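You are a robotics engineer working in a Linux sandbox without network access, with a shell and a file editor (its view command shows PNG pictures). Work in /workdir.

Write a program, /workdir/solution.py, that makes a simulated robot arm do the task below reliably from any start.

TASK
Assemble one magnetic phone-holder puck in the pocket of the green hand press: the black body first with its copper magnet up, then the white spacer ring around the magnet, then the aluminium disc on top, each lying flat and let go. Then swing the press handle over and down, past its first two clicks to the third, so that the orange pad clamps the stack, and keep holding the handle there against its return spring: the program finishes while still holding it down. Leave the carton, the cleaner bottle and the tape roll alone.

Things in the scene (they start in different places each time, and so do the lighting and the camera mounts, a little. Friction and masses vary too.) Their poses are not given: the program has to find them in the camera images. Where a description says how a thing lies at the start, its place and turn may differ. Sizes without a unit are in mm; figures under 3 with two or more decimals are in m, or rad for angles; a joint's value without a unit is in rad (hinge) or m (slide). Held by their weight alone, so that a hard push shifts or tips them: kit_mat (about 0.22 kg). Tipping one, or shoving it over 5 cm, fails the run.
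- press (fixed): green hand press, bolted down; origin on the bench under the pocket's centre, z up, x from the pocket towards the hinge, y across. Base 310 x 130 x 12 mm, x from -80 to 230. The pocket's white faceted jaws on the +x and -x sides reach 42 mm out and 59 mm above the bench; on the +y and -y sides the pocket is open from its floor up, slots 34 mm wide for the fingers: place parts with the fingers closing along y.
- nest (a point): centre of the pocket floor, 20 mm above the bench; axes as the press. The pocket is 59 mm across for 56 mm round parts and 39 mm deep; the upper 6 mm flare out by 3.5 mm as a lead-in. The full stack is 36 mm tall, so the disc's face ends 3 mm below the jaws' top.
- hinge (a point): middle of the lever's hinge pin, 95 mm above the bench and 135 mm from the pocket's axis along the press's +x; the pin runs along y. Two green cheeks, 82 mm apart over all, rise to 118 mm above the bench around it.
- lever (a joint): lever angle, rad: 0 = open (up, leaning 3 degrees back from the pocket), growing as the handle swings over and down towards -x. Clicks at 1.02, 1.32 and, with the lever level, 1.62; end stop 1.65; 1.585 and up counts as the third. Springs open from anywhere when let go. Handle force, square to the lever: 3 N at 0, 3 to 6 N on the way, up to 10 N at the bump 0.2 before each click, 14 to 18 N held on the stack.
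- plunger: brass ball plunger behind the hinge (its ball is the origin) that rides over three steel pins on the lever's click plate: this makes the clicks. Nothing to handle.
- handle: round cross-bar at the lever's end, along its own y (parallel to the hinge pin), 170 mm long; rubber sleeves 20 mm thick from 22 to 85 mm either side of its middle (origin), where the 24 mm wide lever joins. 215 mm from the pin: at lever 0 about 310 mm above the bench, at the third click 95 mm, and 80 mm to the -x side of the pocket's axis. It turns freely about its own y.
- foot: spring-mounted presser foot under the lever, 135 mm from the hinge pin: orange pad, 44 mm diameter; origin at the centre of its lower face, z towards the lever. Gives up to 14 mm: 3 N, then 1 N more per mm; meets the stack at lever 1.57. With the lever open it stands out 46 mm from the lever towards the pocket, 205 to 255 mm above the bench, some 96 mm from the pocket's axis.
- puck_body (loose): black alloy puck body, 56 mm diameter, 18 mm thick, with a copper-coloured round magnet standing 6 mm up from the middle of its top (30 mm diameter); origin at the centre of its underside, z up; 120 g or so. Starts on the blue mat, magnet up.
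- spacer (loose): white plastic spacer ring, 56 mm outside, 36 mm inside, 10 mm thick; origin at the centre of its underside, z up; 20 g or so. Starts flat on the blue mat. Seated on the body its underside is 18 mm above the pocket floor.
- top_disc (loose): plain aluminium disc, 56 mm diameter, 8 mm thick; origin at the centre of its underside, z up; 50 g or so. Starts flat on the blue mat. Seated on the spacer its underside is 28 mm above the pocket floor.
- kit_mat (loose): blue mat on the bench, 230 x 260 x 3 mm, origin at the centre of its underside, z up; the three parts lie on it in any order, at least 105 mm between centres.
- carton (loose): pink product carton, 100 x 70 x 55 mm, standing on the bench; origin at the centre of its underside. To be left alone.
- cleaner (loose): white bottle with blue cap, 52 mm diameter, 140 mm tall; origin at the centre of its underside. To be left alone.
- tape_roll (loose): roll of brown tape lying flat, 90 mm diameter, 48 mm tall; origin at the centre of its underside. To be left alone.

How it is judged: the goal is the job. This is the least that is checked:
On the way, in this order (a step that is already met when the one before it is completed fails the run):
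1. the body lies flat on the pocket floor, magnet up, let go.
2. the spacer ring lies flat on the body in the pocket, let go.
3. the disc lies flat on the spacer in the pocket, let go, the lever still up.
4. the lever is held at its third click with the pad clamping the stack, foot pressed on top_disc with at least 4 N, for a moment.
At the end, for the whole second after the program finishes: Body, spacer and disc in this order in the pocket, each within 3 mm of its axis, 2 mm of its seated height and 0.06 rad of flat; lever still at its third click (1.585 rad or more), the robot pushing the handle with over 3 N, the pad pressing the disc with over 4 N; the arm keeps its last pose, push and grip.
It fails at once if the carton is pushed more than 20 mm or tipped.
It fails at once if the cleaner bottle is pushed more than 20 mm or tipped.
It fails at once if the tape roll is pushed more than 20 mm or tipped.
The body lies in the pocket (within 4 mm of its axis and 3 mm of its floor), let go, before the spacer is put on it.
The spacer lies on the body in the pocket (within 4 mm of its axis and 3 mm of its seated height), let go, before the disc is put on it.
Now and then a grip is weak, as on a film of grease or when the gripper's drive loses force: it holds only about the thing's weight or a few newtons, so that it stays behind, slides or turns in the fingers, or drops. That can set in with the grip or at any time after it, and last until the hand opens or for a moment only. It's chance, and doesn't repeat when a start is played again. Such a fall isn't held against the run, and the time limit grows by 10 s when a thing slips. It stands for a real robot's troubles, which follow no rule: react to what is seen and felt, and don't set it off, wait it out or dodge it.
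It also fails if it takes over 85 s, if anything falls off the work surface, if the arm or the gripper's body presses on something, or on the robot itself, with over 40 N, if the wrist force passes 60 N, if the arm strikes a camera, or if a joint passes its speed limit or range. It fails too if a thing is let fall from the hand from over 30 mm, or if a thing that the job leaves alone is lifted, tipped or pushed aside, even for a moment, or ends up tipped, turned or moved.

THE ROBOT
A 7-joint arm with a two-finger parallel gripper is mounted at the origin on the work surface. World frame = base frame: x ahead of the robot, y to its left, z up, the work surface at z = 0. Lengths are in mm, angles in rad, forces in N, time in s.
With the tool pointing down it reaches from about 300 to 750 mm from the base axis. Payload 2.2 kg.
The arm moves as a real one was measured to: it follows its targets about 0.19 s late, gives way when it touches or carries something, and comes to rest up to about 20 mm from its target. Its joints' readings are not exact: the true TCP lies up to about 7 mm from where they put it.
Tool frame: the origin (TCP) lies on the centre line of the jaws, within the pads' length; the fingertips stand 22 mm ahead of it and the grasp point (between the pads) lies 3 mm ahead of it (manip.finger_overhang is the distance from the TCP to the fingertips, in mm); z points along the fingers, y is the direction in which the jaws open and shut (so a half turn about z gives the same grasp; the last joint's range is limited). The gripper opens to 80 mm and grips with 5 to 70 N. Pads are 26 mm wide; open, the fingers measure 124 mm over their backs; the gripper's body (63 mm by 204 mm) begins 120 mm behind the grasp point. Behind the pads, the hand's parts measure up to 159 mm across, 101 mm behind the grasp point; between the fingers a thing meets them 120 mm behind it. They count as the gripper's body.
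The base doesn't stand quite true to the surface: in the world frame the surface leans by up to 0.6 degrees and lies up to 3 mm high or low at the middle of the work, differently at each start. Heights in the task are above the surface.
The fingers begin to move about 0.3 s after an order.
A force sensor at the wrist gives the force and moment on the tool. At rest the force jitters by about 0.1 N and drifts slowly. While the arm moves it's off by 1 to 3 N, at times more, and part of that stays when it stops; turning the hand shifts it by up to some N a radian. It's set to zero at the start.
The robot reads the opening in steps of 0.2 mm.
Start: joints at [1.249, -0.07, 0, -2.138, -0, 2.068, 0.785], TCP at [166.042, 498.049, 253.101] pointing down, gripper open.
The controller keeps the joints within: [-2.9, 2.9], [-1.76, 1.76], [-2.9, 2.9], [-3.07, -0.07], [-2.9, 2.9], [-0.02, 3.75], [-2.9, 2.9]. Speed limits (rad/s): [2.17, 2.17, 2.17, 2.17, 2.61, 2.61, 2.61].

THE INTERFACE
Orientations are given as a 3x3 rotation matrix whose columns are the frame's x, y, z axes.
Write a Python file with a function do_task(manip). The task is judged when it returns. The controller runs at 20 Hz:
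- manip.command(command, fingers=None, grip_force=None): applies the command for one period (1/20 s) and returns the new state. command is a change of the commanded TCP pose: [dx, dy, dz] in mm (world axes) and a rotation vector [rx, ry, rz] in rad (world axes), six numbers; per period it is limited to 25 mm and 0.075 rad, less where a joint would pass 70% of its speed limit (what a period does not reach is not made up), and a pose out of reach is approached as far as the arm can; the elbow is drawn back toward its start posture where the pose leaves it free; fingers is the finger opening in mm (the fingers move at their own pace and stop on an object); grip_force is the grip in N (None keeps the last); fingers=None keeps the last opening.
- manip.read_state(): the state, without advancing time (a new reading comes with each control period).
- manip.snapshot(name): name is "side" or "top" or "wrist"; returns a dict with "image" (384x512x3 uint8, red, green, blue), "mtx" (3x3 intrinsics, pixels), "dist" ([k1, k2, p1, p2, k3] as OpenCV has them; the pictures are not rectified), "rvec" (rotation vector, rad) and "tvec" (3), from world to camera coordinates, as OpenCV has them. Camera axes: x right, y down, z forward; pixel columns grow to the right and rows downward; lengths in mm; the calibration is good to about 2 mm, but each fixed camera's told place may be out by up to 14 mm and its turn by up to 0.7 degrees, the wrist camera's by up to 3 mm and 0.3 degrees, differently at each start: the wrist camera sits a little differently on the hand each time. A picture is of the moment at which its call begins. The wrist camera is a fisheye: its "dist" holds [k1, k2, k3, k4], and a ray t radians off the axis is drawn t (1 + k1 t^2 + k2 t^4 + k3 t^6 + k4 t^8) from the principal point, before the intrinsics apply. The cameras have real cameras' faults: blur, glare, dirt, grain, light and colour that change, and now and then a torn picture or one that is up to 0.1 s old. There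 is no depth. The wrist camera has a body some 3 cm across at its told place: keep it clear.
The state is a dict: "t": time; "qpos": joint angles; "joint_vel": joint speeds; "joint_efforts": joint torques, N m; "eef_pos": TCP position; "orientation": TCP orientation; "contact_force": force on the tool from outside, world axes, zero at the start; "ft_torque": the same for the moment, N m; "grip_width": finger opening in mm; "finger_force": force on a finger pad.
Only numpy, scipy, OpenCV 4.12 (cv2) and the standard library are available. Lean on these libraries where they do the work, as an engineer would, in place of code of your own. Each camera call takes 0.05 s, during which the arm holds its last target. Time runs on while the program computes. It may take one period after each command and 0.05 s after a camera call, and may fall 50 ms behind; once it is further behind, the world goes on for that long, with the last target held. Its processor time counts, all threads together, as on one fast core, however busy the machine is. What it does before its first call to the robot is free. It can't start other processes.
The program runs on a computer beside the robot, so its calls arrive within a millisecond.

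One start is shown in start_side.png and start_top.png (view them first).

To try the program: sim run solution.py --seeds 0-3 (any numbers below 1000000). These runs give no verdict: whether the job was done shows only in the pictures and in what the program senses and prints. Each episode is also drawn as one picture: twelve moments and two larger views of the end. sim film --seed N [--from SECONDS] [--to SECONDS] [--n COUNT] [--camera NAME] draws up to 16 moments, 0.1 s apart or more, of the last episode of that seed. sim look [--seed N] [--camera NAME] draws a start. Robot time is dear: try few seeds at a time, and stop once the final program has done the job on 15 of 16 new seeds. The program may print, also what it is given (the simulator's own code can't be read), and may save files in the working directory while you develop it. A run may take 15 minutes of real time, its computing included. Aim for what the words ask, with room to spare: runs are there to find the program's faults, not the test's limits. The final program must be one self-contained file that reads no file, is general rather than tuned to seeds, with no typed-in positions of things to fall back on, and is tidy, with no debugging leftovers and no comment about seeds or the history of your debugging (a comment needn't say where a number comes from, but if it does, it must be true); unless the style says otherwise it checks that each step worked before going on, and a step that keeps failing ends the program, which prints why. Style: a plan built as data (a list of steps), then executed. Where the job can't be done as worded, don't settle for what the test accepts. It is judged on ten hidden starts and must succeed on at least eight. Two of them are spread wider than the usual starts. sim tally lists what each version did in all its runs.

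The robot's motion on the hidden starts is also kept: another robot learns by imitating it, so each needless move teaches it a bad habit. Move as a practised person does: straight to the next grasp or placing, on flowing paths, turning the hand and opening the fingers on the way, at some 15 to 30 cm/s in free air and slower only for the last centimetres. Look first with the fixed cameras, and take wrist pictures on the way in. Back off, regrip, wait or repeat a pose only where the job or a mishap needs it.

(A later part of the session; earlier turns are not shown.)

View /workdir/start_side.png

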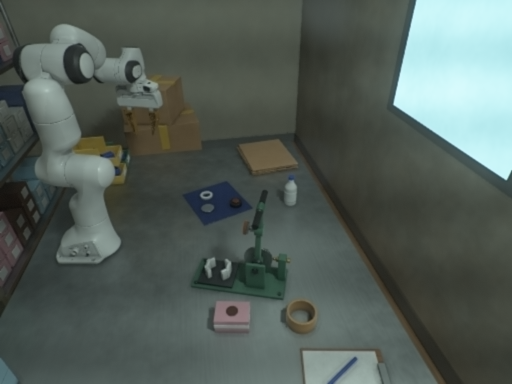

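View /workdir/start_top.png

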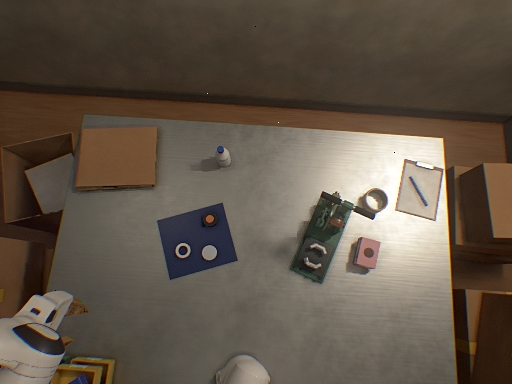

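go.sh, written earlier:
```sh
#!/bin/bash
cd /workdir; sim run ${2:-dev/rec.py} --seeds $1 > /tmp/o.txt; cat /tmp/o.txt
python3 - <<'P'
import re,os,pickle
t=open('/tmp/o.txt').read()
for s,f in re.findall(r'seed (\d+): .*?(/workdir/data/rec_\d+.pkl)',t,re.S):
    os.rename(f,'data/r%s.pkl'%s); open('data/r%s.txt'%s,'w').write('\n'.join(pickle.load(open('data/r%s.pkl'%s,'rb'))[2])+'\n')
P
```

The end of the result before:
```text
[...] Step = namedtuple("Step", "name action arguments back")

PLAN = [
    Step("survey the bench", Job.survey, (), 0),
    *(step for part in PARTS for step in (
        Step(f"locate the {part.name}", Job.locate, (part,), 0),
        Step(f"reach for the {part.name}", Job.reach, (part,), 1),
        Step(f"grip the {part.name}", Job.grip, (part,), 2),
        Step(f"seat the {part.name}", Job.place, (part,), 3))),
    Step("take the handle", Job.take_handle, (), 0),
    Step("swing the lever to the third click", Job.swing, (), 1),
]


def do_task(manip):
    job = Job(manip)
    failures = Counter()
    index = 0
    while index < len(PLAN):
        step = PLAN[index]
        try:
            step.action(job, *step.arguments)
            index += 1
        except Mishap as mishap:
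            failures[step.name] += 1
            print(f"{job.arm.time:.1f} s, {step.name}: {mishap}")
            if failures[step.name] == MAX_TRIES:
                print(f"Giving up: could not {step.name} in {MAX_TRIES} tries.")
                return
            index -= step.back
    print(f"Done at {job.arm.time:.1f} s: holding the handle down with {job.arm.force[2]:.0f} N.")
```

```bash
cd /workdir && sed -n 1,330p solution.py
```

```bash
cd /workdir && sed -n 330,680p solution.py
```

```bash
cd /workdir && sed -n 680,1000p solution.py
```

```text
"""Assemble a phone-holder puck in the hand press and hold the press shut.

The top camera gives a first fix on the parts and the press, the wrist camera refines it on
the way in, and heights are found by touch. Lengths are in mm, angles in rad, forces in N.
A hand pose is (x, y, z, yaw, tilt): fingers down, turned by yaw about the vertical, then
tilted about the hand's own x axis.
"""
from collections import Counter, deque, namedtuple

import cv2
import numpy as np
from scipy.interpolate import BSpline
from scipy.ndimage import gaussian_filter1d
from scipy.spatial.transform import Rotation

UP = np.array([0.0, 0.0, 1.0])

# Robot
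PERIOD = 0.05
LAG, SERVO_LAG = 0.225, 0.1  # how late the hand follows its aim, and the servo's share of that
FINGER_TIP = 22.0  # from the TCP to the fingertips
GRASP_POINT = 3.0  # from the TCP to the middle of the pads
OPEN = 80.0
HOVER = 160.0  # height of the control point from which the hand comes down on a part
PART_GRIP, HANDLE_GRIP = 30.0, 65.0
CRUISE, CREEP, ACCELERATION, TURN_RATE = 270.0, 25.0, 600.0, 1.1
EASING = 3.2  # on the way in to a contact: speed gained per mm still to go, 1/s
TOUCH_FORCE, JAM_FORCE, BUMP_FORCE = 3.5, 14.0, 28.0
# Denavit-Hartenberg rows: a, d, twist in quarter turns.
LINKS = ((0, 333, 0), (0, 0, -1), (0, 316, 1), (82.5, 0, 1), (-82.5, 384, -1), (0, 0, 1), (88, 0, 1))
# The arm's servo as fitted to recorded moves, in SI units. Stiffness and damping have six
# Cartesian terms, which act at the flange, followed by seven joint terms.
FLANGE = 177.0
STIFFNESS = np.array([750, 750, 750, 30, 30, 30, 76, 76, 98, 53, 70, 51, 19.0])
DAMPING = np.array([58, 58, 58, 3.7, 3.7, 3.7, 12.6, 15.3, 13.3, 12.0, 5.1, 4.2, 2.0])
FRICTION = np.array([1.5, 2.5, 1.1, 1.8, 1.6, 1.5, 1.0])
MAX_WRIST_TURN = 3.62  # hand yaw less the bearing from the base, with the last joint near its limit
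# Corners of the open hand and its camera: tool x, tool y, height over the fingertips.
HAND_CORNERS = np.array([(sx * x, sy * y, z) for sx in (-1, 1) for sy in (-1, 1) for x, y, z in
                         ((13, 40, 0), (13, 48, 0), (13, 62, 40), (32, 80, 120), (32, 102, 139))] + [(91, -17, 170)])

# Things
PART_WIDTH = 56.0
MAT_TOP, BASE_TOP, POCKET_FLOOR, JAW_TOP = 3.0, 12.0, 20.0, 59.0
BOTTLE_RADIUS, BOTTLE_TOP = 26.0, 140.0
# The press as blocks on its centre line: x from, x to, half width, top.
PRESS_DECK = ((-80, 230, 65, BASE_TOP), (-60, 60, 55, POCKET_FLOOR), (-42, 42, 34, JAW_TOP))
PRESS_LEVER = (90, 230, 41, 320)
HINGE = np.array([135.0, 0.0, 95.0])
LEVER_LENGTH, THIRD_CLICK = 215.0, 1.62
HANDLE_Y, HANDLE_WIDTH = -52.0, 20.0
HANDLE_TILT = 0.6  # leaning the hand keeps the raised handle within reach
CLAMP_FORCE = 19.5  # more than it takes to hold the third click

# Where to look for a lost part from: x and y in the press's axes from where it was last, and height.
VANTAGES = ((0, 0, 110), (20, -110, 170), (20, 110, 170), (130, 0, 170), (-90, 0, 170))
MAX_TRIES = 4


class Mishap(Exception):
    """A step did not have its effect."""


def about_z(angle):
    return Rotation.from_rotvec(angle * UP).as_matrix()


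def level(point, z):
    return np.array([point[0], point[1], z])


def apart(a, b):
    return np.hypot(a[0] - b[0], a[1] - b[1])


def beyond(force, dead_band):
    return force - np.clip(force, -dead_band, dead_band)


def smoothstep(u):
    u = np.clip(u, 0.0, 1.0)
    return u * u * (3 - 2 * u)


# ---------------------------------------------------------------- models of the things

def line(start, end, z, count, green=0):
    """Points on a straight level edge, as rows of x, y, z, the normal's x and y, and green.

    green is 1 or -1 where green paint lies to the right or left of the line, else 0.
    """
    along = np.subtract(end, start) / np.linalg.norm(np.subtract(end, start))
    return np.c_[np.linspace(start, end, count), np.tile([z, along[1], -along[0], green], (count, 1))]


def arc(radius, z, middle, count):
    """Points on a little more than half of a level circle, in the same form."""
    angle = middle + np.linspace(-1.9, 1.9, count)
    c, s = np.cos(angle), np.sin(angle)
    return np.c_[radius * c, radius * s, np.full(count, z), c, s, np.zeros(count)]


def mirrored(*edges):
    half = np.vstack(edges)
    return np.vstack([half, half * [1, -1, 1, 1, -1, 1]])


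# seat: height of the underside over the pocket floor.
# edges: the rims that stand out against what lies behind them when seen along +x.
# rings: (outer radius, blueness, lightness) from the middle outwards, relative to the mat.
Part = namedtuple("Part", "name seat height edges rings")
BODY = Part("body", 0.0, 18.0, np.vstack([arc(28, 18, 0, 14), arc(15, 24, 0, 34)]),
            ((15, -1.6, 0.5), (28, -0.7, -0.4)))
SPACER = Part("spacer", 18.0, 10.0, np.vstack([arc(28, 10, 0, 30), arc(18, 10, np.pi, 24)]),
              ((18, 0.0, 0.0), (28, -0.7, 1.0)))
DISC = Part("disc", 28.0, 8.0, arc(28, 8, 0, 44), ((28, -0.7, 0.9),))
PARTS = (BODY, SPACER, DISC)

# The front of the press as the wrist camera sees it past a part in the fingers:
# the base, the black plate on it, and the inner edges of the front jaw.
PRESS_FRONT = mirrored(
    line((-79.6, 3), (-79.6, 55), BASE_TOP, 8, 1), line((-72, 64.2), (-15, 64.2), BASE_TOP, 12, 1),
    line((-60.3, 3), (-60.3, 42), POCKET_FLOOR, 6, -1), line((-50, 54.7), (-15, 54.7), POCKET_FLOOR, 6, -1),
    line((-29.5, 1), (-29.5, 10), 53, 6), line((-28, 13.7), (-19, 22.7), 53, 8))
PRESS_OUTLINE = mirrored(
    line((-80, 3), (-80, 55), BASE_TOP, 10), line((-72, 65), (150, 65), BASE_TOP, 36),
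    line((-60, 3), (-60, 42), POCKET_FLOOR, 6), line((60, 3), (60, 42), POCKET_FLOOR, 6))


# ---------------------------------------------------------------- vision

class Picture:
    """An image with its camera model."""

    def __init__(self, shot):
        self.image = shot["image"]
        self.mtx = np.array(shot["mtx"], float)
        self.dist = np.array(shot["dist"], float)
        self.axes = Rotation.from_rotvec(np.ravel(shot["rvec"])).as_matrix().T
        self.centre = -self.axes @ np.ravel(shot["tvec"])

    def project(self, points):
        local = (points.reshape(-1, 1, 3) - self.centre) @ self.axes
        if self.dist.size == 4:
            rays = local[..., :2] / np.maximum(local[..., 2:], 1.0)
            pixels = cv2.fisheye.distortPoints(rays, self.mtx, self.dist)
        else:
            pixels = cv2.projectPoints(local, np.zeros(3), np.zeros(3), self.mtx, self.dist)[0]
        return pixels.reshape(points.shape[:-1] + (2,)).astype(np.float32)

    def sample(self, pixels):
        return cv2.remap(self.image, pixels, None, cv2.INTER_LINEAR,
                         borderMode=cv2.BORDER_REPLICATE).astype(np.float32)

    def plan_view(self, centre, half, step):
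        """A level square around centre, with columns along world x and rows along world y."""
        n = int(np.ceil(half / step / 5))
        dx, dy = np.meshgrid(*[np.arange(-n, n + 1) * 5.0 * step] * 2)
        pixels = self.project(centre + np.dstack([dx, dy, 0 * dx]))
        return self.sample(cv2.resize(pixels, None, fx=5, fy=5)[2:-2, 2:-2].copy())

    def colour(self, edges, origin, yaw):
        """The logarithm of the typical red, green and blue at a model's points."""
        return np.log(np.median(self.sample(self.project(placed(edges, origin, yaw)[0][None]))[0], axis=0) + 12)

    def bearing(self, point):
        return np.arctan2(point[1] - self.centre[1], point[0] - self.centre[0])


def grid(size, step, yaw=0.0):
    """Coordinates of a plan view's cells from its middle, in axes turned by yaw."""
    x, y = np.meshgrid(*[(np.arange(size) - (size - 1) / 2) * step] * 2)
    return np.cos(yaw) * x + np.sin(yaw) * y, np.cos(yaw) * y - np.sin(yaw) * x


def peak(score, step):
    """Offset of a square map's highest cell from its middle, and that cell's value."""
    row, col = np.unravel_index(np.argmax(score), score.shape)
    middle = (len(score) - 1) / 2
    return np.array([col - middle, row - middle, 0.0]) * step, score[row, col]


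def tints(view):
    """Blueness, greenness and lightness, as logarithms so that exposure drops out."""
    r, g, b = cv2.split(np.log(view + 12))
    return b - (r + g) / 2, g - (r + b) / 2, (r + g + b) / 3


def standing_out(tint, size):
    """How much more of a tint each patch of this many cells has than its surroundings."""
    tint = np.maximum(tint, np.median(tint))
    return cv2.blur(tint, (size, size)) - cv2.blur(tint, (2 * size + 1, 2 * size + 1))


def correlate(layers, templates, mask):
    """Normalised correlation of several layers at once, each with its own template."""
    mask = mask.astype(np.float32)
    product = energy = norm = 0.0
    for layer, template in zip(layers, templates):
        template = ((template - np.average(template, weights=mask)) * mask).astype(np.float32)
        product += cv2.filter2D(layer, -1, template)
        energy += cv2.filter2D(layer ** 2, -1, mask) - cv2.filter2D(layer, -1, mask) ** 2 / mask.sum()
        norm += (template ** 2).sum()
    return product / np.sqrt(norm * (np.maximum(energy, 0) + 0.003 * mask.sum()))


def placed(edges, origin, yaw):
    turn = about_z(yaw)
    return origin + edges[:, :3] @ turn.T, edges[:, 3:5] @ turn[:, :2].T


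def match_edges(picture, edges, origin, yaw, reach, step=1.5, avoid=()):
    """Slide an edge model over the picture; return its best origin and a score up to 1."""
    points, normals = placed(edges, origin, yaw)
    middle = points.mean(axis=0)
    scale = (picture.centre[2] - middle[2]) / (picture.centre[2] - points[:, 2:])
    cells = np.rint((picture.centre + (points - picture.centre) * scale - middle)[:, :2] / step).astype(int)
    size = np.abs(cells).max()
    # Directions are compared as doubled angles, so either side of an edge may be the light one.
    doubled = 2 * np.arctan2(normals[:, 1], normals[:, 0])
    template = np.zeros((2 * size + 1, 2 * size + 1, 2), np.float32)
    np.add.at(template, (cells[:, 1] + size, cells[:, 0] + size), np.c_[np.cos(doubled), np.sin(doubled)])
    view = np.log(cv2.GaussianBlur(picture.plan_view(middle, size * step + reach, step), (0, 0), 0.8) + 8)
    gx, gy = cv2.Sobel(view, -1, 1, 0), cv2.Sobel(view, -1, 0, 1)
    xx, yy, xy = (cv2.transform(product, np.ones((1, 3))) for product in (gx * gx, gy * gy, gx * gy))
    noise = 9 * np.percentile((xx + yy)[::3, ::3], 25) + 0.02
    field = np.dstack([xx - yy, 2 * xy]) / (xx + yy + noise)[..., None]
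    scores = cv2.matchTemplate(field, template, cv2.TM_CCORR) / len(edges)
    for point, radius in avoid:
        scores[apart(grid(len(scores), step), point - origin) < radius] = 0
    shift, score = peak(scores, step)
    return origin + shift, score


def fit_edges(picture, edges, origin, yaw, height_doubt=0.01, yaw_doubt=1e-4, grain=1.0):
    """Refine an edge model's origin and yaw; also return the share of its points that fit.

    A fifth unknown takes up the glow by which light faces spread over dark ones.
    """
    prior = np.array([0.02, 0.02, 1 / height_doubt, 1 / yaw_doubt, 1.0])
    painted = edges[:, 5] != 0
    moved = np.zeros(5)
    for window in (4.5 * grain, 3.5 * grain):
        points, normals = placed(edges, origin + moved[:3], yaw + moved[3])
        offsets = np.arange(-window, window + 0.01, 0.25 * grain)
        across = points[:, None] + normals[:, None] * offsets[:, None]
        along = np.cross(UP, normals)[:, None] * 0.8 * grain
        profile = sum(picture.sample(picture.project(across + k * along)) for k in (-1, 0, 1))
        slope = gaussian_filter1d(profile, 2.5, axis=1, order=1, mode="nearest")
        greening = edges[:, 5:] * (slope @ [-1.5, 3.0, -1.5])
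        strength = np.where(painted[:, None], greening, np.linalg.norm(slope, axis=2))
        best, contrast = strength.argmax(axis=1), np.maximum(strength.max(axis=1), 0)
        crest = np.maximum(strength - 0.6 * contrast[:, None], 0) + 1e-9
        weight = contrast / (contrast + 0.3 + 0.25 * np.median(contrast)) * (np.abs(offsets[best]) < window - 0.6 * grain)
        glow = -np.sign(slope[np.arange(len(edges)), best].sum(axis=1)) * ~painted
        rays = (points - picture.centre) / (picture.centre[2] - points[:, 2:])
        jacobian = np.c_[normals[:, :2], (normals * rays).sum(axis=1),
                         np.cross(points - origin - moved[:3], normals)[:, 2], glow]
        seen = crest @ offsets / crest.sum(axis=1) + jacobian[:, :4] @ moved[:4]
        for tolerance in np.array([3.0, 1.5, 1.0, 1.0]) * grain:
            weighted = jacobian.T * weight / (1 + ((seen - jacobian @ moved) / tolerance) ** 2) ** 2
            moved = np.linalg.solve(weighted @ jacobian + np.diag(prior ** 2), weighted @ seen)
    fitting = (np.abs(seen - jacobian @ moved) < 1.2 * grain) & (weight > 0.2)
    return origin + moved[:3], yaw + moved[3], fitting.mean()


def shows_magnet(picture, origin):
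    """Whether a part lying here has much more red in its middle than on its rim."""
    middle, rim = (picture.colour(points, origin, picture.bearing(origin)) for points in (arc(6, 24, 0, 20), arc(24, 18, 0, 20)))
    return middle[0] - rim[0] > 0.2


def sight_part(picture, part, guess, reach, height_doubt=0.01):
    """The centre of the part's underside if it lies flat within reach of guess, else None."""
    origin, score = match_edges(picture, part.edges, guess, picture.bearing(guess), reach)
    origin, _, share = fit_edges(picture, part.edges, origin, picture.bearing(origin), height_doubt)
    return origin if score > 0.5 and share > 0.5 and (part is not BODY or shows_magnet(picture, origin)) else None


def sight_press(picture, guess, reach):
    """The press's (x, y, z, yaw) if its front shows within reach of guess, else None."""
    origin, score = match_edges(picture, PRESS_FRONT, guess[:3], guess[3], reach)
    origin, yaw, share = fit_edges(picture, PRESS_FRONT, origin, guess[3], 6.0, 0.05)
    return np.r_[origin, yaw] if score > 0.4 and share > 0.5 else None


def top_of_stack(picture, press):
    """The uppermost part in the pocket, told by colour; an empty pocket passes for the disc."""
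    middle, ring, jaw, plate = (picture.colour(points, press[:3], press[3]) for points in (
        arc(5, 47, 0, 20), arc(23, 45, 0, 20),
        line((-36, -12), (-36, 12), 57, 20), line((-56, -30), (-56, 30), POCKET_FLOOR, 20)))
    if (middle - jaw) @ [1, 0, -1] < 0.3:  # no copper
        return DISC
    return SPACER if ring.mean() > (jaw.mean() + plate.mean()) / 2 else BODY


def find_parts(picture, mat):
    """The three parts' spots, by their rings of colour, around the middle of the mat."""
    step = 3.0
    blue, _, light = tints(picture.plan_view(mat, 220, step))
    on_mat = np.hypot(*grid(len(blue), step)) < 175
    radius = np.hypot(*grid(27, step))
    spots = {}
    for part in PARTS:
        outer, *looks = zip(*part.rings)
        templates = [np.select([radius < r for r in outer], look) for look in looks]
        offset, score = peak(correlate((blue, light), templates, radius < 38) * on_mat, step)
        spot = level(mat + offset, MAT_TOP)
        if score < 0.35 or any(apart(spot, other) < 70 for other in spots.values()):
            raise Mishap(f"the top camera does not show the {part.name}")
        spots[part.name] = spot
    return spots


def find_press(picture, base):
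    """The press's (x, y, z, yaw): the white jaws give the pocket, the base's outline the yaw."""
    step = 4.0
    _, _, light = tints(picture.plan_view(level(base, JAW_TOP), 240, step))
    matches = []
    for yaw in np.linspace(0, np.pi, 10, endpoint=False):
        x, y = grid(27, step, yaw)
        radius = np.hypot(x, y)
        jaws = (radius > 29.5) & (radius < 42) & (np.abs(y) < 0.72 * radius)
        matches.append((*peak(correlate((light,), (jaws * 1.0,), radius < 52), step), yaw))
    offset, jaw_score, yaw = max(matches, key=lambda match: match[1])
    pocket = level(base + offset, 0.0)
    for turns in (np.add.outer([-np.pi, 0], [-0.14, 0, 0.14]).ravel(), (-0.1, -0.05, 0, 0.05, 0.1)):
        matches = [(*match_edges(picture, PRESS_OUTLINE, pocket, yaw + turn, 6, step), yaw + turn) for turn in turns]
        origin, score, yaw = max(matches, key=lambda match: match[1])
    origin, yaw, share = fit_edges(picture, PRESS_OUTLINE, origin, yaw, yaw_doubt=0.1, grain=2.0)
```

```text
    origin, yaw, share = fit_edges(picture, PRESS_OUTLINE, origin, yaw, yaw_doubt=0.1, grain=2.0)
    if jaw_score < 0.4 or score < 0.4:
        raise Mishap("the top camera does not show the press")
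    return np.r_[origin, yaw]


def survey_bench(picture):
    """From a top camera picture: the parts' spots, the press's pose and the bottle's spot."""
    step, centre = 6.0, np.array([450.0, 0.0, BASE_TOP])
    blue, green, light = tints(picture.plan_view(centre, 660, step))
    x, y = grid(len(blue), step)
    reach = np.hypot(x + centre[0], y) + 1000 * (x < -250)
    mat = centre + peak(standing_out(blue, 37) * (reach < 760), step)[0]
    base = centre + peak(standing_out(green, 21) * (reach < 760), step)[0]
    press = find_press(picture, base)
    # The bottle's cap is the one small blue thing around the mat.
    from_mat = apart((x, y), mat - centre)
    around = (from_mat > 170) & (from_mat < 480) & (apart((x, y), base - centre) > 170) & (reach < 950)
    cap = centre + peak(standing_out(blue, 3) * np.exp(light) * around, step)[0] - picture.centre
    bottle = level(picture.centre + cap * (BOTTLE_TOP - picture.centre[2]) / cap[2], 0.0)
    return find_parts(picture, mat), press, bottle


# ---------------------------------------------------------------- motion

def hand_axes(pose):
    return Rotation.from_euler("ZX", [pose[3], np.pi + pose[4]])


def jacobian_at(joints, point):
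    """Linear (m/s) and angular velocity of a point of the hand per unit speed of each joint."""
    origin, axes, origins, joint_axes = np.zeros(3), np.eye(3), [], []
    turns = Rotation.from_euler("XZ", np.c_[np.array(LINKS)[:, 2] * np.pi / 2, joints]).as_matrix()
    for (a, d, _), turn in zip(LINKS, turns):
        origin, axes = origin + a * axes[:, 0], axes @ turn
        origin = origin + d * axes[:, 2]
        origins.append(origin)
        joint_axes.append(axes[:, 2])
    return np.c_[np.cross(joint_axes, point - origins) / 1000, joint_axes].T


class Route:
    """A smooth path from the hand's pose, drawn towards each control point in turn.

    It can be bent to a new end (shift) or slowed (limit) while it is being followed.
    """

    def __init__(self, arm, points, yaw, tilt=0.0, turning=(0.0, 0.7), creep=None):
        points = np.vstack([arm.aim[:3], *points])
        knots = np.r_[0, 0, np.linspace(0, 1, len(points) - 1), 1, 1]
        curve = BSpline(knots, points, 2)(np.linspace(0, 1, 300))
        travelled = np.r_[0, np.cumsum(np.linalg.norm(np.diff(curve, axis=0), axis=1))]
        self.length = max(travelled[-1], 1.0)
        self.marks, gap = np.linspace(0, self.length, 200, retstep=True)
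        path = np.column_stack([np.interp(self.marks, travelled, axis) for axis in curve.T])
        turned = smoothstep((self.marks / self.length - turning[0]) / (turning[1] - turning[0]))
        self.poses = np.c_[path, arm.aim[3:] + np.outer(turned, [yaw, tilt] - arm.aim[3:])]

        heading = np.gradient(self.poses, gap, axis=0)
        bend = np.linalg.norm(np.gradient(heading[:, :3], gap, axis=0), axis=1)
        speeds = np.minimum(np.sqrt(1.5 * ACCELERATION / (bend + 1e-9)),
                            TURN_RATE / (np.linalg.norm(heading[:, 3:], axis=1) + 1e-9))
        speeds = np.minimum(speeds, CRUISE)
        if creep is not None:
            speeds = np.minimum(speeds, CREEP + EASING * np.maximum(self.length - creep - self.marks, 0))
        speeds[-1] = CREEP
        for i in range(len(speeds) - 2, -1, -1):
            speeds[i] = min(speeds[i], np.sqrt(speeds[i + 1] ** 2 + 2 * ACCELERATION * gap))
        self.speeds = speeds
        self.shift = np.zeros(5)
        self.limit = CRUISE


class Arm:
    """Steers the measured hand pose along an aim, trimming out the arm's sag and friction."""

    def __init__(self, manip):
        self.manip = manip
        self.state = manip.read_state()
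        self.aim = np.r_[self.position, np.arctan2(self.axes[1, 0], self.axes[0, 0]), 0.0]
        self.sent = self.position.copy(), hand_axes(self.aim)
        self.past = deque([np.r_[self.time, self.aim]], maxlen=12)
        self.trim = np.zeros(6)
        self.trimming = True
        self.sliding = np.zeros(7)  # the way each joint last moved, from -1 to 1
        self.commanded_at = self.time
        self.speed = 0.0
        self.fingers, self.grip = OPEN, PART_GRIP
        self.forces = deque([self.state["contact_force"]], maxlen=8)
        self.zero = np.zeros(3)

    @property
    def time(self):
        return self.state["t"]

    @property
    def position(self):
        return np.asarray(self.state["eef_pos"])

    @property
    def axes(self):
        return np.asarray(self.state["orientation"])

    @property
    def tips(self):
        return self.position + FINGER_TIP * self.axes[:, 2]

    @property
    def width(self):
        return self.state["grip_width"]

    @property
    def force(self):
        return np.mean(list(self.forces)[-2:], axis=0) - self.zero

    def holds(self, width):
        """Whether the fingers, whose pads give a little, are shut on a thing this wide."""
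        return self.fingers == 0 and width - 11 < self.width < width + 3

    @property
    def pad_force(self):
        return self.state["finger_force"]

    def tare(self):
        self.zero = np.median(self.forces, axis=0)

    def look(self, camera="wrist"):
        """Take a picture; self.state is left as it was at that moment."""
        self.state = self.manip.read_state()
        picture = Picture(self.manip.snapshot(camera))
        self.past.append(np.r_[self.time + PERIOD, self.aim])
        return picture

    def elapsed(self):
        """How far the next command has to carry the aim in time; a picture costs a period."""
        return np.clip(self.manip.read_state()["t"] + PERIOD - self.commanded_at, PERIOD, 2 * PERIOD)

    def lead(self, aim, dt):
        """How far the command must run ahead of aim to overcome friction and drag in the joints."""
        joints = self.state["qpos"]
        jacobian = jacobian_at(joints, self.position)
        springs = np.vstack([jacobian_at(joints, self.position - FLANGE * self.axes[:, 2]), np.eye(7)])
        change = np.r_[(aim[:3] - self.aim[:3]) / 1000, (hand_axes(aim) * hand_axes(self.aim).inv()).as_rotvec()]
        joint_change = np.linalg.pinv(jacobian) @ change
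        self.sliding += (np.sign(joint_change) - self.sliding) * (1 - np.exp(-np.abs(joint_change) / 0.0025))
        drag = springs.T * (DAMPING - SERVO_LAG * STIFFNESS) @ springs @ joint_change / dt
        lead = jacobian @ np.linalg.solve(springs.T * STIFFNESS @ springs, 0.8 * FRICTION * self.sliding + 0.8 * drag)
        return lead * [1000, 1000, 1000, 1, 1, 1]

    def step(self, aim):
        dt = self.elapsed()
        self.state = self.manip.read_state()
        past = np.array(self.past)
        moments = self.time - LAG + 0.035 * np.array([-1.5, -0.5, 0.5, 1.5])
        due = np.array([np.interp(moments, past[:, 0], column).mean() for column in past.T[1:]])
        twist = hand_axes(due) * Rotation.from_matrix(self.axes).inv()
        error = np.r_[due[:3] - self.position, twist.as_rotvec()] * self.trimming
        if np.linalg.norm(self.force) < TOUCH_FORCE + 1:
            self.trim += dt * error * np.repeat([2.0 / (1 + (self.speed / 80) ** 2), 1.5], 3)
        offset = self.trim + error * np.repeat([0.25, 0.0], 3) + self.lead(aim, dt)
        move = aim[:3] + offset[:3] - self.sent[0]
        turn = (Rotation.from_rotvec(offset[3:]) * hand_axes(aim) * self.sent[1].inv()).as_rotvec()
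        share = 1 / max(1.0, np.linalg.norm(move) / 24, np.linalg.norm(turn) / 0.065)
        self.sent = self.sent[0] + share * move, Rotation.from_rotvec(share * turn) * self.sent[1]
        self.state = self.manip.command(share * np.r_[move, turn], fingers=self.fingers, grip_force=self.grip)
        self.aim, self.commanded_at = np.array(aim), self.time
        self.past.append(np.r_[self.time, aim])
        self.forces.append(self.state["contact_force"])

    def follow(self, route):
        """Run along the route, handing control back after every period."""
        travelled, wanted, shift = 0.0, np.zeros(5), np.zeros(5)
        while travelled < route.length:
            dt = self.elapsed()
            ahead = np.interp(travelled + self.speed * dt / 2, route.marks, route.speeds)
            self.speed = min(self.speed + ACCELERATION * dt, ahead, route.limit)
            travelled += self.speed * dt
            blend = 1 - np.exp(-8 * dt)
            wanted += blend * (route.shift - wanted)
            shift += blend * (wanted - shift)
            pose = np.array([np.interp(travelled, route.marks, column) for column in route.poses.T])
            self.step(pose + shift)
            if np.linalg.norm(self.forces[-1]) > BUMP_FORCE:
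                self.stop()
                raise Mishap("the hand ran into something")
            yield route.length - travelled

    def travel(self, route):
        for _ in self.follow(route):
            self.tare()

    def brake(self):
        velocity = (self.past[-1] - self.past[-2])[1:] / max((self.past[-1] - self.past[-2])[0], PERIOD)
        for share in (0.75, 0.5, 0.25):
            self.step(self.aim + share * PERIOD * velocity)
        self.speed = 0.0

    def hold(self, seconds, until=lambda: False):
        """Keep the aim for a while; return whether the condition came true."""
        self.speed = 0.0
        end = self.time + seconds
        while not until():
            if self.time >= end:
                return False
            self.step(self.aim)
        return True

    def stop(self, nudge=(0.0, 0.0, 0.0)):
        """Give up the lead that the aim has over the hand, then move it by a small nudge."""
        self.aim[:3] = self.position
        self.past = deque([np.r_[self.time, self.aim]], maxlen=12)
        self.speed = 0.0
        self.step(self.aim + np.r_[nudge, 0, 0])

    def grasp(self, force):
        """Close the fingers and wait until they have come to rest."""
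        self.fingers, self.grip = 0.0, force
        self.hold(0.4)
        before = np.inf
        while before - self.width > 0.9:
            before = self.width
            self.step(self.aim)

    def release(self, width):
        """Open the fingers and wait until they are clear of a thing this wide."""
        self.fingers = OPEN
        self.hold(1.5, lambda: self.width > width + 3)


# ---------------------------------------------------------------- the job

class Job:
    """What is known about the scene, and the steps that act on it."""

    def __init__(self, manip):
        self.arm = Arm(manip)
        self.spots = {}  # part name -> centre of its underside, until it is seated
        self.lost = set()  # names of parts whose spot is only a guess
        self.press = None  # x, y, z, yaw
        self.press_sightings = deque(maxlen=5)
        self.bottle = None
        self.homes = {}  # part name -> the spot on the mat it was first taken from
        self.held_at = None  # the held part's underside, in the hand's axes
        self.depth_error = 0.0  # felt height less the height the wrist camera gives
        self.depth_checked = False

    # ---- geometry

    def at_press(self, x, y, z):
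        return self.press[:3] + about_z(self.press[3]) @ [x, y, z]

    def in_press(self, points):
        return (points - self.press[:3]) @ about_z(self.press[3])

    @property
    def placing_yaw(self):
        """Fingers in the slots, and the wrist camera on the side away from the presser foot."""
        return min(self.press[3] + np.pi, np.arctan2(self.press[1], self.press[0]) + MAX_WRIST_TURN)

    @property
    def seat_tolerance(self):
        """How much too high a seated part may feel."""
        return 2.5 if self.depth_checked else 6.0

    def ground(self, point):
        """The point on the bench or the press's deck below this one."""
        x, y, _ = self.in_press(point)
        tops = [top for x0, x1, half, top in PRESS_DECK if x0 < x < x1 and abs(y) < half]
        return self.at_press(x, y, max(tops, default=MAT_TOP) + self.depth_error)

    def grasping_yaw(self, part):
        """The yaw nearest to the placing yaw at which the open hand has room around the part."""
        spot = self.spots[part.name]
        posts = [(self.bottle, BOTTLE_RADIUS, BOTTLE_TOP)]
        posts += [(other, PART_WIDTH / 2, 25) for name, other in self.spots.items() if name != part.name]

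        def cost(yaw):
            corners = spot + (HAND_CORNERS * [1, -1, 1]) @ about_z(yaw).T
            x, y, z = self.in_press(corners).T
            gaps = [np.where(z < top - 5, np.max([x0 - x, x - x1, np.abs(y) - half], axis=0), np.inf)
                    for x0, x1, half, top in (*PRESS_DECK, PRESS_LEVER)]
            gaps += [np.where(z < top + 10, apart(corners.T, post) - radius, np.inf) for post, radius, top in posts]
            return abs(yaw - self.placing_yaw) + 0.3 * max(0, 6 - np.min(gaps))

        yaws = self.placing_yaw + np.linspace(-1.6, 1.6, 17)
        return min(yaws[yaws < np.arctan2(spot[1], spot[0]) + MAX_WRIST_TURN + 1e-3], key=cost)

    def beside_press(self, point, height):
        """A control point between the pocket and point that keeps the hand clear of the lever."""
        x, y, _ = self.in_press(point)
        return self.at_press(min(x / 2, 10.0), 0.6 * y, height + FINGER_TIP)

    def way_to(self, spot):
        """Control points from wherever the hand is to straight above spot."""
        here = self.arm.aim[:3]
        if apart(here, self.press) < 90 and apart(spot, self.press) > 150:
            return [here + 10 * UP, level(here, self.press[2] + 160), self.beside_press(spot, 110), spot + (HOVER + FINGER_TIP) * UP]
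        clear = max(spot[2] + 60, self.press[2] + (110 if apart(here, self.press) < 150 else 0)) + FINGER_TIP
        if here[2] < clear and apart(here, spot) > 10:
            return [here + 5 * UP, level(here, clear + 20), level(spot, clear + 20)]
        return [level(spot, np.clip(here[2], clear, max(clear, spot[2] + HOVER + FINGER_TIP)))]

    def on_handle(self, lever):
        """The hand's pose when it holds the handle at this lever angle."""
        rise = THIRD_CLICK - lever
        grasp = HINGE + [-LEVER_LENGTH * np.cos(rise), HANDLE_Y, LEVER_LENGTH * np.sin(rise) + self.depth_error]
        pose = np.r_[self.at_press(*grasp), self.press[3] + np.pi / 2, -HANDLE_TILT * smoothstep(rise / 1.3)]
        pose[:3] -= hand_axes(pose).apply(GRASP_POINT * UP)
        return pose

    def lever_angle(self):
        x, _, z = self.in_press(self.arm.position + GRASP_POINT * self.arm.axes[:, 2]) - HINGE
        return THIRD_CLICK - np.arctan2(z - self.depth_error, -x)

    # ---- looking

    def survey(self):
        pictures = [self.arm.look("top") for _ in range(3)]
        pictures[0].image = np.sort([picture.image for picture in pictures], axis=0)[1]
        self.spots, self.press, self.bottle = survey_bench(pictures[0])

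    def locate(self, part):
        """If the part has gone astray, find it again; if it is in the pocket, press it home."""
        if part.name not in self.lost:
            return
        arm = self.arm
        arm.fingers = OPEN
        last = self.in_press(self.spots[part.name])
        for dx, dy, height in VANTAGES:
            x, y = last[0] + dx, last[1] + dy
            vantage = self.at_press(min(x, 10.0) if abs(y) < 220 else x, y, height + FINGER_TIP)
            distance = np.hypot(*vantage[:2])
            vantage[:2] *= np.clip(distance, 340, 700) / distance
            arm.travel(Route(arm, [level(arm.aim, max(arm.aim[2], vantage[2]) + 1), vantage], self.placing_yaw))
            arm.hold(0.3)
            picture = arm.look()
            at_pocket = dx == dy == 0 and apart(vantage, self.press) < 60
            in_pocket = at_pocket and top_of_stack(picture, self.press) is part
            spot = None if in_pocket else self.scan(picture, part, vantage)
            if spot is not None:
                self.spots[part.name] = spot
            if spot is not None or at_pocket and self.tamp(part):
                self.lost.remove(part.name)
                return
        raise Mishap(f"the {part.name} is not lying face up anywhere in sight")

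    def scan(self, picture, part, around):
        """Where the picture shows the part, on the bench or on the press, or None."""
        known = [(self.bottle, 60), (self.press[:3], 15)]
        known += [(spot, 40) for name, spot in self.spots.items() if name != part.name]
        guesses = [level(around, self.press[2] + z) for z in (MAT_TOP, POCKET_FLOOR, 40.0, JAW_TOP)]
```

```text
        guesses = [level(around, self.press[2] + z) for z in (MAT_TOP, POCKET_FLOOR, 40.0, JAW_TOP)]
        matches = [match_edges(picture, part.edges, guess, picture.bearing(guess), 150, avoid=known)
                   for guess in guesses]
        origin, score = max(matches, key=lambda match: match[1] - 0.002 * abs(self.ground(match[0]) - match[0])[2])
        if score < 0.62:
            return None
        return sight_part(picture, part, origin if apart(origin, self.press) < 45 else self.ground(origin), 15)

    # ---- parts

    def reach(self, part):
        """Come down around the part until the fingertips touch what it lies on."""
        arm = self.arm
        if part.name not in self.spots or np.linalg.norm(arm.tips - self.spots[part.name]) < 9 and arm.width > PART_WIDTH:
            return
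        arm.fingers = OPEN
        first = not self.homes
        guess = spot = self.spots[part.name]
        # In the pocket there is nothing to touch down on, and the jaws hide the part's rim.
        in_pocket = apart(spot, self.press) < 30
        low = guess + FINGER_TIP * UP
        route = Route(arm, [*self.way_to(guess), low + 30 * UP, low - (0 if in_pocket else 25) * UP],
                      self.grasping_yaw(part), creep=25)
        sightings = deque(maxlen=3)
        self.lost.add(part.name)
        for tick, remaining in enumerate(arm.follow(route)):
            aside, height = apart(arm.tips, spot), arm.tips[2] - spot[2]
            if remaining < 110 and (arm.pad_force > 1.0 or height < 12 and arm.force[2] > 1.5 * TOUCH_FORCE):
                break
            if height > 12:
                arm.tare()
            if aside < (150 if first else 70) and height > part.height + 8 and tick % 3 == 0 and not in_pocket:
                by_size = first and height < 100 and aside < 30
                picture = arm.look()
                seen = sight_part(picture, part, level(spot, guess[2] - self.depth_error),
                                  45 if len(sightings) < 3 else 15, 8.0 if by_size else 0.01)
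                if seen is not None:
                    sightings.append(seen + self.depth_error * UP)
                    spot = self.spots[part.name] = np.median(sightings, axis=0)
                    route.shift[:2] = (spot - guess)[:2]
            if not sightings and not in_pocket and height < part.height + 10 and remaining < 60:
                raise Mishap(f"the {part.name} is not where it was")
            clearance = arm.aim[2] - FINGER_TIP - spot[2]
            route.limit = CREEP + EASING * max(clearance - (8 if first else 5), 0)
            if (aside > 8 or len(sightings) < 2) and height > part.height + 4:
                route.limit = min(route.limit, max(15.0, 3 * EASING * (clearance - part.height - 6)))
            route.limit += 3 * max(aside - 20, 0) + (CRUISE if remaining > 150 else 0)
        else:
            if not in_pocket:
                raise Mishap(f"the fingers felt nothing beside the {part.name}")
            arm.hold(0.3)
        if height > part.height + 2:
            arm.stop(3 * UP)
            raise Mishap(f"a finger came down on the {part.name} or on something beside it")
        if sightings:  # the felt height says where along the line of sight the part is
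            ray = picture.centre - spot
            spot = spot + ray * height / ray[2]
        if first:  # the top camera's error is much the same all over the bench
            self.press[:3] += spot - guess
            self.bottle = self.bottle + spot - guess
            self.spots = {name: other + spot - guess for name, other in self.spots.items()}
        self.homes.setdefault(part.name, spot)
        self.spots[part.name] = level(spot, arm.tips[2])
        self.lost.remove(part.name)
        arm.stop(level(np.clip(spot - arm.tips, -4, 4), 1.5))

    def grip(self, part):
        """Close the fingers on the part and see how it sits in them."""
        if part.name not in self.spots:
            return
        arm = self.arm
        arm.grasp(PART_GRIP)
        if not arm.holds(PART_WIDTH):
            self.lost.add(part.name)
            raise Mishap(f"the fingers shut to {arm.width:.0f} mm, so not on the {part.name}")
        expected = level(arm.tips, self.spots[part.name][2] - self.depth_error)
        seen = sight_part(arm.look(), part, expected, 12)
        self.held_at = arm.axes.T @ ((expected if seen is None else seen) - arm.position)

    def underside(self, part):
        """Where the held part is; if it has slipped out, note where to look for it."""
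        arm = self.arm
        if not arm.holds(PART_WIDTH):
            self.lost.add(part.name)
            arm.fingers = OPEN
            if arm.speed > 80:
                arm.brake()
            else:
                arm.stop()
            raise Mishap(f"the {part.name} slipped out of the fingers")
        self.spots[part.name] = arm.position + arm.axes @ self.held_at
        return self.spots[part.name]

    def seated_pose(self, part):
        pose = np.r_[self.at_press(0, 0, POCKET_FLOOR + part.seat), self.placing_yaw, 0.0]
        pose[:3] -= hand_axes(pose).apply(self.held_at)
        return pose

    def place(self, part):
        """Carry the part to the pocket, lower it until it is felt to seat, and let go."""
        if part.name not in self.spots:
            return
        arm = self.arm
        taken_at, taken_from = arm.aim.copy(), self.spots[part.name]
        planned = self.seated_pose(part)
        depth = JAW_TOP - POCKET_FLOOR - part.seat
        mouth = planned[:3] + depth * UP
        route = Route(arm, [arm.aim[:3] + 60 * UP, self.beside_press(arm.position, 95), mouth + 80 * UP,
                            mouth + 28 * UP, planned[:3] - 30 * UP], planned[3], creep=30)
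        tolerance, firm = self.seat_tolerance, True
        for tick, remaining in enumerate(arm.follow(route)):
            x, y, z = self.in_press(self.underside(part))
            aside, height, gap = np.hypot(x, y), z - JAW_TOP, z - POCKET_FLOOR - part.seat
            firm &= arm.pad_force > 0.8 * PART_GRIP
            if route.length - remaining < 20 and arm.pad_force < PART_GRIP / 3:
                arm.fingers = OPEN
                arm.travel(Route(arm, [(arm.aim + taken_at)[:3] / 2, taken_at[:3]], taken_at[3], creep=0))
                arm.release(PART_WIDTH)
                self.spots[part.name] = taken_from
                raise Mishap("the grip went weak")
            arriving = remaining < depth + 130 and aside < 60
            if not arriving or height > 6 and np.linalg.norm(arm.force) < TOUCH_FORCE:
                arm.tare()
            if not arriving:
                continue
            if arm.force[2] > (TOUCH_FORCE if gap < tolerance else JAM_FORCE):
                break
            if height < 0:
                route.shift[:2] += 1.5 * PERIOD * beyond(arm.force, 1.5)[:2]
            elif height > 6 and tick % 3 == 0 and (aside < 25 or len(self.press_sightings) < 4):
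                seen = sight_press(arm.look(), self.press, 15 if self.press_sightings else 35)
                if seen is not None:
                    self.press_sightings.append(seen)
                    self.press = np.median(self.press_sightings, axis=0)
                    route.shift = self.seated_pose(part) - planned
            above_seat = arm.aim[2] - self.seated_pose(part)[2]
            entry_speed = 50.0 if height < 2 else np.interp(aside, [2.0, 4.0], [50.0, 5.0])
            route.limit = min(entry_speed + EASING * max(above_seat - depth - 3, 0),
                              CREEP + EASING * max(above_seat - tolerance, 0)) + 3 * max(aside - 15, 0)
        arm.stop()
        if gap > max(tolerance, part.height - 1):
            self.put_back(part)
            raise Mishap(f"the {part.name} stuck {gap:.0f} mm above its seat")
        arm.release(PART_WIDTH)
        if not -8 < gap < tolerance:
            self.lost.add(part.name)
            raise Mishap(f"the {part.name} was felt {gap:+.0f} mm from its seat")
        if top_of_stack(arm.look(), self.press) is not part:
            self.lost.add(part.name)
            raise Mishap(f"the {part.name} does not show on top of the stack")
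        del self.spots[part.name]
        if firm:  # otherwise the part may have slid down in the fingers
            self.check_depth(gap)

    def check_depth(self, gap):
        self.depth_error, self.depth_checked = np.clip(self.depth_error + gap, -4.5, 4.5), True

    def put_back(self, part):
        """Lay a badly held part down where it came from, to take it afresh."""
        arm = self.arm
        spot = self.homes[part.name]
        route = Route(arm, [*self.way_to(spot), spot + 60 * UP, spot], self.placing_yaw, creep=FINGER_TIP + 15)
        for remaining in arm.follow(route):
            self.underside(part)
            if remaining < 90 and arm.force[2] > 2 * TOUCH_FORCE:
                break
        arm.stop()
        arm.release(PART_WIDTH)
        self.lost.add(part.name)

    def tamp(self, part):
        """Press on the stack with the fingertips; return whether the part is there, seated or not."""
        arm = self.arm
        arm.fingers = 38.0
        top = self.at_press(0, 0, POCKET_FLOOR + part.seat + part.height + self.depth_error)
        low = top + FINGER_TIP * UP
        route = Route(arm, [level(top, arm.aim[2] + 1), level(top, arm.aim[2] - 30), low - 25 * UP],
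                      self.placing_yaw, creep=25 + 30)
        arm.tare()
        for _ in arm.follow(route):
            gap = arm.tips[2] - top[2]
            if arm.force[2] > (TOUCH_FORCE if gap < self.seat_tolerance else JAM_FORCE):
                break
        arm.stop(3 * UP)
        arm.release(70)
        if gap < -part.height / 2:
            return False
        shows = top_of_stack(arm.look(), self.press) is part
        if shows and gap < self.seat_tolerance:
            del self.spots[part.name]
            self.check_depth(gap)
        elif shows or part is not BODY:
            self.spots[part.name] = top + (max(gap / 2, 2) - part.height) * UP
        else:
            raise Mishap("the body is in the pocket, but not magnet up")
        return True

    # ---- handle

    def take_handle(self):
        arm = self.arm
        arm.fingers, arm.trimming = OPEN, True
        goal = self.on_handle(0.0)
        back = -hand_axes(goal).apply(UP)
        points = [goal[:3] + 85 * back, goal[:3] + 10 * back, goal[:3]]
        if self.in_press(arm.position)[2] < 200:
            points = [arm.aim[:3] + 20 * UP, level(arm.aim, self.press[2] + 190), self.at_press(10, HANDLE_Y, 345)] + points
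        elif np.linalg.norm(arm.position - goal[:3]) < 40:
            points = [goal[:3] + back, goal[:3]]
        for remaining in arm.follow(Route(arm, points, *goal[3:], turning=(0.15, 0.85), creep=0)):
            arm.tare()
            if remaining < 200:
                arm.fingers = 64.0
        arm.fingers = 0.0
        arm.hold(0.2)
        arm.tare()
        arm.trimming = False
        arm.grasp(HANDLE_GRIP)
        if not arm.holds(HANDLE_WIDTH) or arm.pad_force < HANDLE_GRIP / 3:
            arm.release(50)
            raise Mishap("the fingers have no firm hold of the handle")

    def turn_lever(self, lever, relief):
        """One period on the handle's arc, yielding to forces that do not turn the lever."""
        rise = THIRD_CLICK - self.lever_angle()
        across = np.array([[-np.cos(rise), 0, np.sin(rise)], [0, 1, 0]]) @ about_z(self.press[3]).T
        relief += 4.0 * PERIOD * beyond(across @ self.arm.force, 2.5)
        self.arm.step(self.on_handle(lever) + np.r_[relief @ across, 0, 0])

    def swing(self):
        """Pull the lever over and down until the pad clamps the stack, and stay there."""
        arm = self.arm
        lever, rate, relief = 0.0, 0.0, np.zeros(2)
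        trouble, firm_at = None, arm.time
        while trouble is None and not (self.lever_angle() > THIRD_CLICK - 0.06 and arm.force[2] > CLAMP_FORCE):
            clamping = np.clip(0.025 * (CLAMP_FORCE + 3.5 - arm.force[2]), 0.08, 0.25)
            wanted = np.interp(self.lever_angle(), [1.15, 1.55], [0.9, clamping])
            rate = min(rate + 2.0 * PERIOD, wanted)
            lever += rate * PERIOD
            self.turn_lever(lever, relief)
            if arm.pad_force > HANDLE_GRIP / 3:
                firm_at = arm.time
            if not arm.holds(HANDLE_WIDTH) or self.lever_angle() > THIRD_CLICK + 0.15:
                trouble = "the handle slipped in the fingers"
            elif arm.time - firm_at > 0.3:
                trouble = "the grip went weak"
            elif np.linalg.norm(arm.force) > 2 * CLAMP_FORCE:
                trouble = "the lever is blocked"
        if trouble is None:
            for _ in range(8):
                self.turn_lever(lever, relief)
            if arm.holds(HANDLE_WIDTH) and arm.force[2] > CLAMP_FORCE - 3:
                return
            trouble = "the handle did not stay down"
        # The spring would fling the lever open, so lead it back before letting go.
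        rate = 0.0
        while lever > 0.05 and arm.width > HANDLE_WIDTH / 3:
            rate = min(rate + 2.0 * PERIOD, 0.8, 0.1 + 2.0 * lever)
            lever -= rate * PERIOD
            self.turn_lever(lever, relief)
        arm.hold(0.2)
        arm.release(60)
        raise Mishap(trouble)


# ---------------------------------------------------------------- the plan

# After a mishap the plan resumes this many steps back.
Step = namedtuple("Step", "name action arguments back")

PLAN = [
    Step("survey the bench", Job.survey, (), 0),
    *(step for part in PARTS for step in (
        Step(f"locate the {part.name}", Job.locate, (part,), 0),
        Step(f"reach for the {part.name}", Job.reach, (part,), 1),
        Step(f"grip the {part.name}", Job.grip, (part,), 2),
        Step(f"seat the {part.name}", Job.place, (part,), 3))),
    Step("take the handle", Job.take_handle, (), 0),
    Step("swing the lever to the third click", Job.swing, (), 1),
]


def do_task(manip):
    job = Job(manip)
    failures = Counter()
    index = 0
    while index < len(PLAN):
        step = PLAN[index]
        try:
            step.action(job, *step.arguments)
            index += 1
        except Mishap as mishap:
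            failures[step.name] += 1
            print(f"{job.arm.time:.1f} s, {step.name}: {mishap}")
            if failures[step.name] == MAX_TRIES:
                print(f"Giving up: could not {step.name} in {MAX_TRIES} tries.")
                return
            index -= step.back
    print(f"Done at {job.arm.time:.1f} s: holding the handle down with {job.arm.force[2]:.0f} N.")
```

```bash
cd /workdir && cat dev/fake.py; cat dev/inj.py; cat dev/go.sh; cat dev/ed.py; sim tally
```

```text
import numpy as np,sys
sys.path[:0]=['/workdir/dev','/workdir']
from kin import fk
from fit import pointJ,shiftJ,SC
from scipy.spatial.transform import Rotation as Ro
import solution as S
X=np.load('/workdir/dev/armfit2.npy'); Q0=np.array([1.249,-.07,0,-2.138,0,2.068,.785])
LO=np.array([-2.9,-1.76,-2.9,-3.07,-2.9,-.02,-2.9]);HI=np.array([2.9,1.76,2.9,-.07,2.9,3.75,2.9]); VM=np.array([2.17]*4+[2.61]*3)*.7*.05
class Fake:
    """Arm surrogate with idealised vision and vertical contacts only."""
    def __init__(s,press,spots,rng,fs=1):
        s.q=Q0.copy(); s.v=0*Q0; s.qc=Q0.copy(); s.p,s.R,_=fk(Q0,290.3); s.t=0; s.h=[Q0.copy()]*3; s.fs=fs; s.clip=0
        s.press,s.spots,s.rng=press,spots,rng; s.w=80; s.orders=[80]*6; s.n=0; s.F=np.zeros(3); s.log=[]; s.was=False; s.upd()
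    def upd(s):
        s.pos,R,s.J=fk(s.q,290.3); s.st=dict(t=s.t,eef_pos=s.pos,orientation=R,qpos=s.q.copy(),contact_force=s.F+s.rng.normal(0,.3,3),grip_width=s.w,finger_force=30*(s.w<54)+40*(s.w<17))
    def read_state(s): return s.st
    def snapshot(s,n): s.tick()
    def tick(s):
        s.h=s.h[1:]+[s.qc.copy()]; j=s.J*SC; M0,z=pointJ(s.q); Js=shiftJ(j,z,X[6]); T=Js[:3].T@Js[:3]; Rr=j[3:].T@j[3:]; dt=.0125
        K=750*T+X[0]*15*Rr+np.diag(X[8:15]); D=X[1]*37*T+X[2]*2*Rr+np.diag(X[15:22]); M=X[3]*M0+X[4]*.1*np.eye(7); f=dt*X[22:29]*s.fs
        near=S.apart(s.pos,s.press)<20 and s.was; floor=22+(20+[0,18,28][min(s.n,2)]+1 if near else 3)
        s.F=np.zeros(3); kc=0
        if s.n>=3 and s.w<17 and s.pos[2]<102: floor=102; kc=1.5
        elif s.pos[2]<floor: kc=6
        s.F[2]=kc*(floor-s.pos[2]); A=M+dt*D+dt*dt*K+dt*(200*(kc>0))*np.outer(j[2],j[2]); ext=X[29:36]-j[2]*(X[5]-2*s.F[2])
        for k in range(4):
            u=(k+1)/4+1-X[7]/.05+.0; u=max(u+0,-1); u+=0; i=int(np.floor(u)); qc=s.h[max(i,0)]+(u-i)*(s.h[min(i+1,2)]-s.h[max(i,0)])
            b=M@s.v+dt*(K@(qc-s.q)+ext)
            for _ in range(3):
                for a in range(7):
                    r=b[a]-A[a]@s.v+A[a,a]*s.v[a]; s.v[a]=(r-min(max(r,-f[a]),f[a]))/A[a,a]
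            s.q=s.q+dt*s.v
        g=s.orders.pop(0); s.orders.append(s.orders[-1]); lo=53 if s.n<3 else 16; s.w=max(lo,s.w+np.clip(g-s.w,-5,5))
        if s.w<54 and s.n<3: s.was=True
        if s.was and s.w>70: s.was=False; s.n+=1
        s.t+=.05; s.upd(); s.log.append(dict(s.st,aim=s.arm.aim.copy(),n=s.n,F=s.F[2]))
    def command(s,c,fingers=None,grip_force=None):
        p=s.p+c[:3]; R=Ro.from_rotvec(c[3:]).as_matrix()@s.R; q=s.qc.copy(); s.orders[-1]=fingers
        for it in range(2):
            pp,r,J=fk(q,290.3); J=J*SC; Ji=J.T@np.linalg.inv(J@J.T+1e-5*np.eye(6)); q+=Ji@np.r_[(p-pp)/1000,Ro.from_matrix(R@r.T).as_rotvec()]
            if it==0: q+=(np.eye(7)-Ji@J)@(Q0-q)*.02
        k=np.max(abs(q-s.qc)/VM); s.clip=max(s.clip,k); s.qc=np.clip(s.qc+(q-s.qc)/max(k,1),LO,HI); s.p,s.R,_=fk(s.qc,290.3); s.tick(); return s.st
def episode(press,spots,seed,fs=1,handle=True,verbose=False):
    rng=np.random.default_rng(seed); f=Fake(press,spots,rng,fs); err=np.r_[rng.normal(0,10,2),rng.normal(0,2)]; n=lambda s:np.r_[rng.normal(0,s,2),0]
    S.Picture=lambda s:type("P",(),dict(centre=f.pos+f.st["orientation"]@[76,-17,-163])); S.top_of_stack=lambda*a:None; out=[]; S.print=lambda*a:out.append((f.t,)+a)
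    def survey(j): f.arm=j.arm; j.spots={k:v+err+n(2) for k,v in spots.items()}; j.press=press+np.r_[err+n(2),rng.normal(0,.02)]; j.bottle=np.array([900,900,0.])
    S.PLAN[0]=S.PLAN[0]._replace(action=survey)
    def sp(p,part,guess,reach,d=0):
        if reach==8: return guess+(spots[part.name]-guess)*[1,1,0]*np.abs(f.st['orientation'][:,0])**2
        return S.level(spots[part.name],3 if d>1 else guess[2])+n(.4+.004*S.apart(f.pos,guess)*5)
    S.sight_part=sp; S.sight_press=lambda*a:press+np.r_[n(.3),rng.normal(0,.004)]
    plan=S.PLAN[:]
    if not handle: del S.PLAN[-2:]
    try: S.do_task(f)
    except AttributeError: out.append((f.t,"FAIL"))
    S.PLAN[:]=plan
    if verbose: [print(*o) for o in out if not o[1].startswith(' ')]
    return f,out
def scene(rng):
    press=np.array([rng.uniform(420,550),rng.uniform(-240,30),0,rng.uniform(-.6,-.15)])
    return press,{p.name:np.array([x+rng.uniform(-20,20),rng.uniform(240,360),3]) for p,x in zip(S.PARTS,rng.permutation([380,500,610]))}
if __name__=='__main__':
    from plot import plot
    f,out=episode(*scene(np.random.default_rng(1)),1,verbose=True); g=lambda k:np.array([s[k] for s in f.log]); t=g('t');P=g('eef_pos');A=g('aim')
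    due=np.array([np.interp(t-.16,t,c) for c in A.T]).T
    plot([('z',t,np.c_[P[:,2],A[:,2]]),('err',t,P-due[:,:3]),('v',t,np.linalg.norm(np.gradient(P,t,axis=0),axis=1)),('F',t,g('F'))])
import sys,json; sys.path.insert(0,'/workdir/dev')
import rec,numpy as np,solution as S
CFG=json.load(open('/workdir/dev/fault.json'))
def do_task(m):
    orig=rec.Tap.command; st=dict(done=set(),n=0,weak=False)
    def command(s,c,fingers=None,grip_force=None):
        f=sys._getframe(1); aim=f.f_locals['aim']; L=None
        while f:
            if f.f_code.co_name in('place','swing'): L=f.f_locals; name=f.f_code.co_name; break
            f=f.f_back
        if fingers: st['weak']=False
        if L and name=='place' and L['part'].name in CFG and L['part'].name not in st['done']:
            j=L['self']; d,h=CFG[L['part'].name]
            if S.apart(aim,L['planned'])<d and aim[2]-22-j.press[2]-59<h: st['done'].add(L['part'].name); st['n']=3; print('INJECT',L['part'].name,round(s.log[-1]['t'],2))
        if L and name=='swing' and 'handle' in CFG and 'h' not in st['done'] and L['lever']>CFG['handle'][1]:
            st['done'].add('h'); print('INJECT handle',round(s.log[-1]['t'],2))
            if CFG['handle'][0]=='weak': st['weak']=True
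            else: st['n']=10
        if st['n']>0 and not fingers: st['n']-=1; fingers=57.5
        if st['weak']: grip_force=5
        r=s.m.command(c,fingers=fingers,grip_force=grip_force); a=s.arm
        s.log.append(dict(r,cmd=c,aim=aim.copy(),trim=a.trim.copy(),zero=a.zero.copy(),fingers=fingers)); return r
    rec.Tap.command=command
    try: rec.do_task(m)
    finally: rec.Tap.command=orig
#!/bin/bash
cd /workdir; sim run ${2:-dev/rec.py} --seeds $1 > /tmp/o.txt; cat /tmp/o.txt
python3 - <<'P'
import re,os,pickle
t=open('/tmp/o.txt').read()
for s,f in re.findall(r'seed (\d+): .*?(/workdir/data/rec_\d+.pkl)',t,re.S):
    os.rename(f,'data/r%s.pkl'%s); open('data/r%s.txt'%s,'w').write('\n'.join(pickle.load(open('data/r%s.pkl'%s,'rb'))[2])+'\n')
P
s=open('/workdir/solution.py').read()
def rep(a,b):
    global s
    assert s.count(a)==1,(a,s.count(a)); s=s.replace(a,b)
def between(a,b,new):
    global s
    i=s.index(a); j=s.index(b,i) if b else len(s); s=s[:i]+new+s[j:]
def save(): open('/workdir/solution.py','w').write(s)
version 1, dev/snap.py: 1 runs, on seeds 0; peak wrist force 0 N, highest fall 0 mm, largest shift of a thing to be left alone 0 mm
version 2, dev/snap.py: 16 runs, on seeds 0-15; peak wrist force 0 N, highest fall 0 mm, largest shift of a thing to be left alone 0 mm
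version 3, dev/exp1.py: 1 runs, on seeds 0; peak wrist force 1 N, highest fall 0 mm, largest shift of a thing to be left alone 0 mm
version 4, dev/rec.py: 1 runs, on seeds 0; peak wrist force 11 N, highest fall 8 mm, largest shift of a thing to be left alone 4 mm
version 5, dev/rec.py: 6 runs, on seeds 0-1; peak wrist force 31 N, highest fall 0 mm, largest shift of a thing to be left alone 14 mm
version 6, dev/rec.py: 8 runs, on seeds 2-7; peak wrist force 36 N, highest fall 4 mm, largest shift of a thing to be left alone 4 mm
version 7, dev/inj.py: 4 runs, on seeds 8-11; peak wrist force 28 N, highest fall 66 mm, largest shift of a thing to be left alone 3 mm
The program as it stands hasn't run.
```

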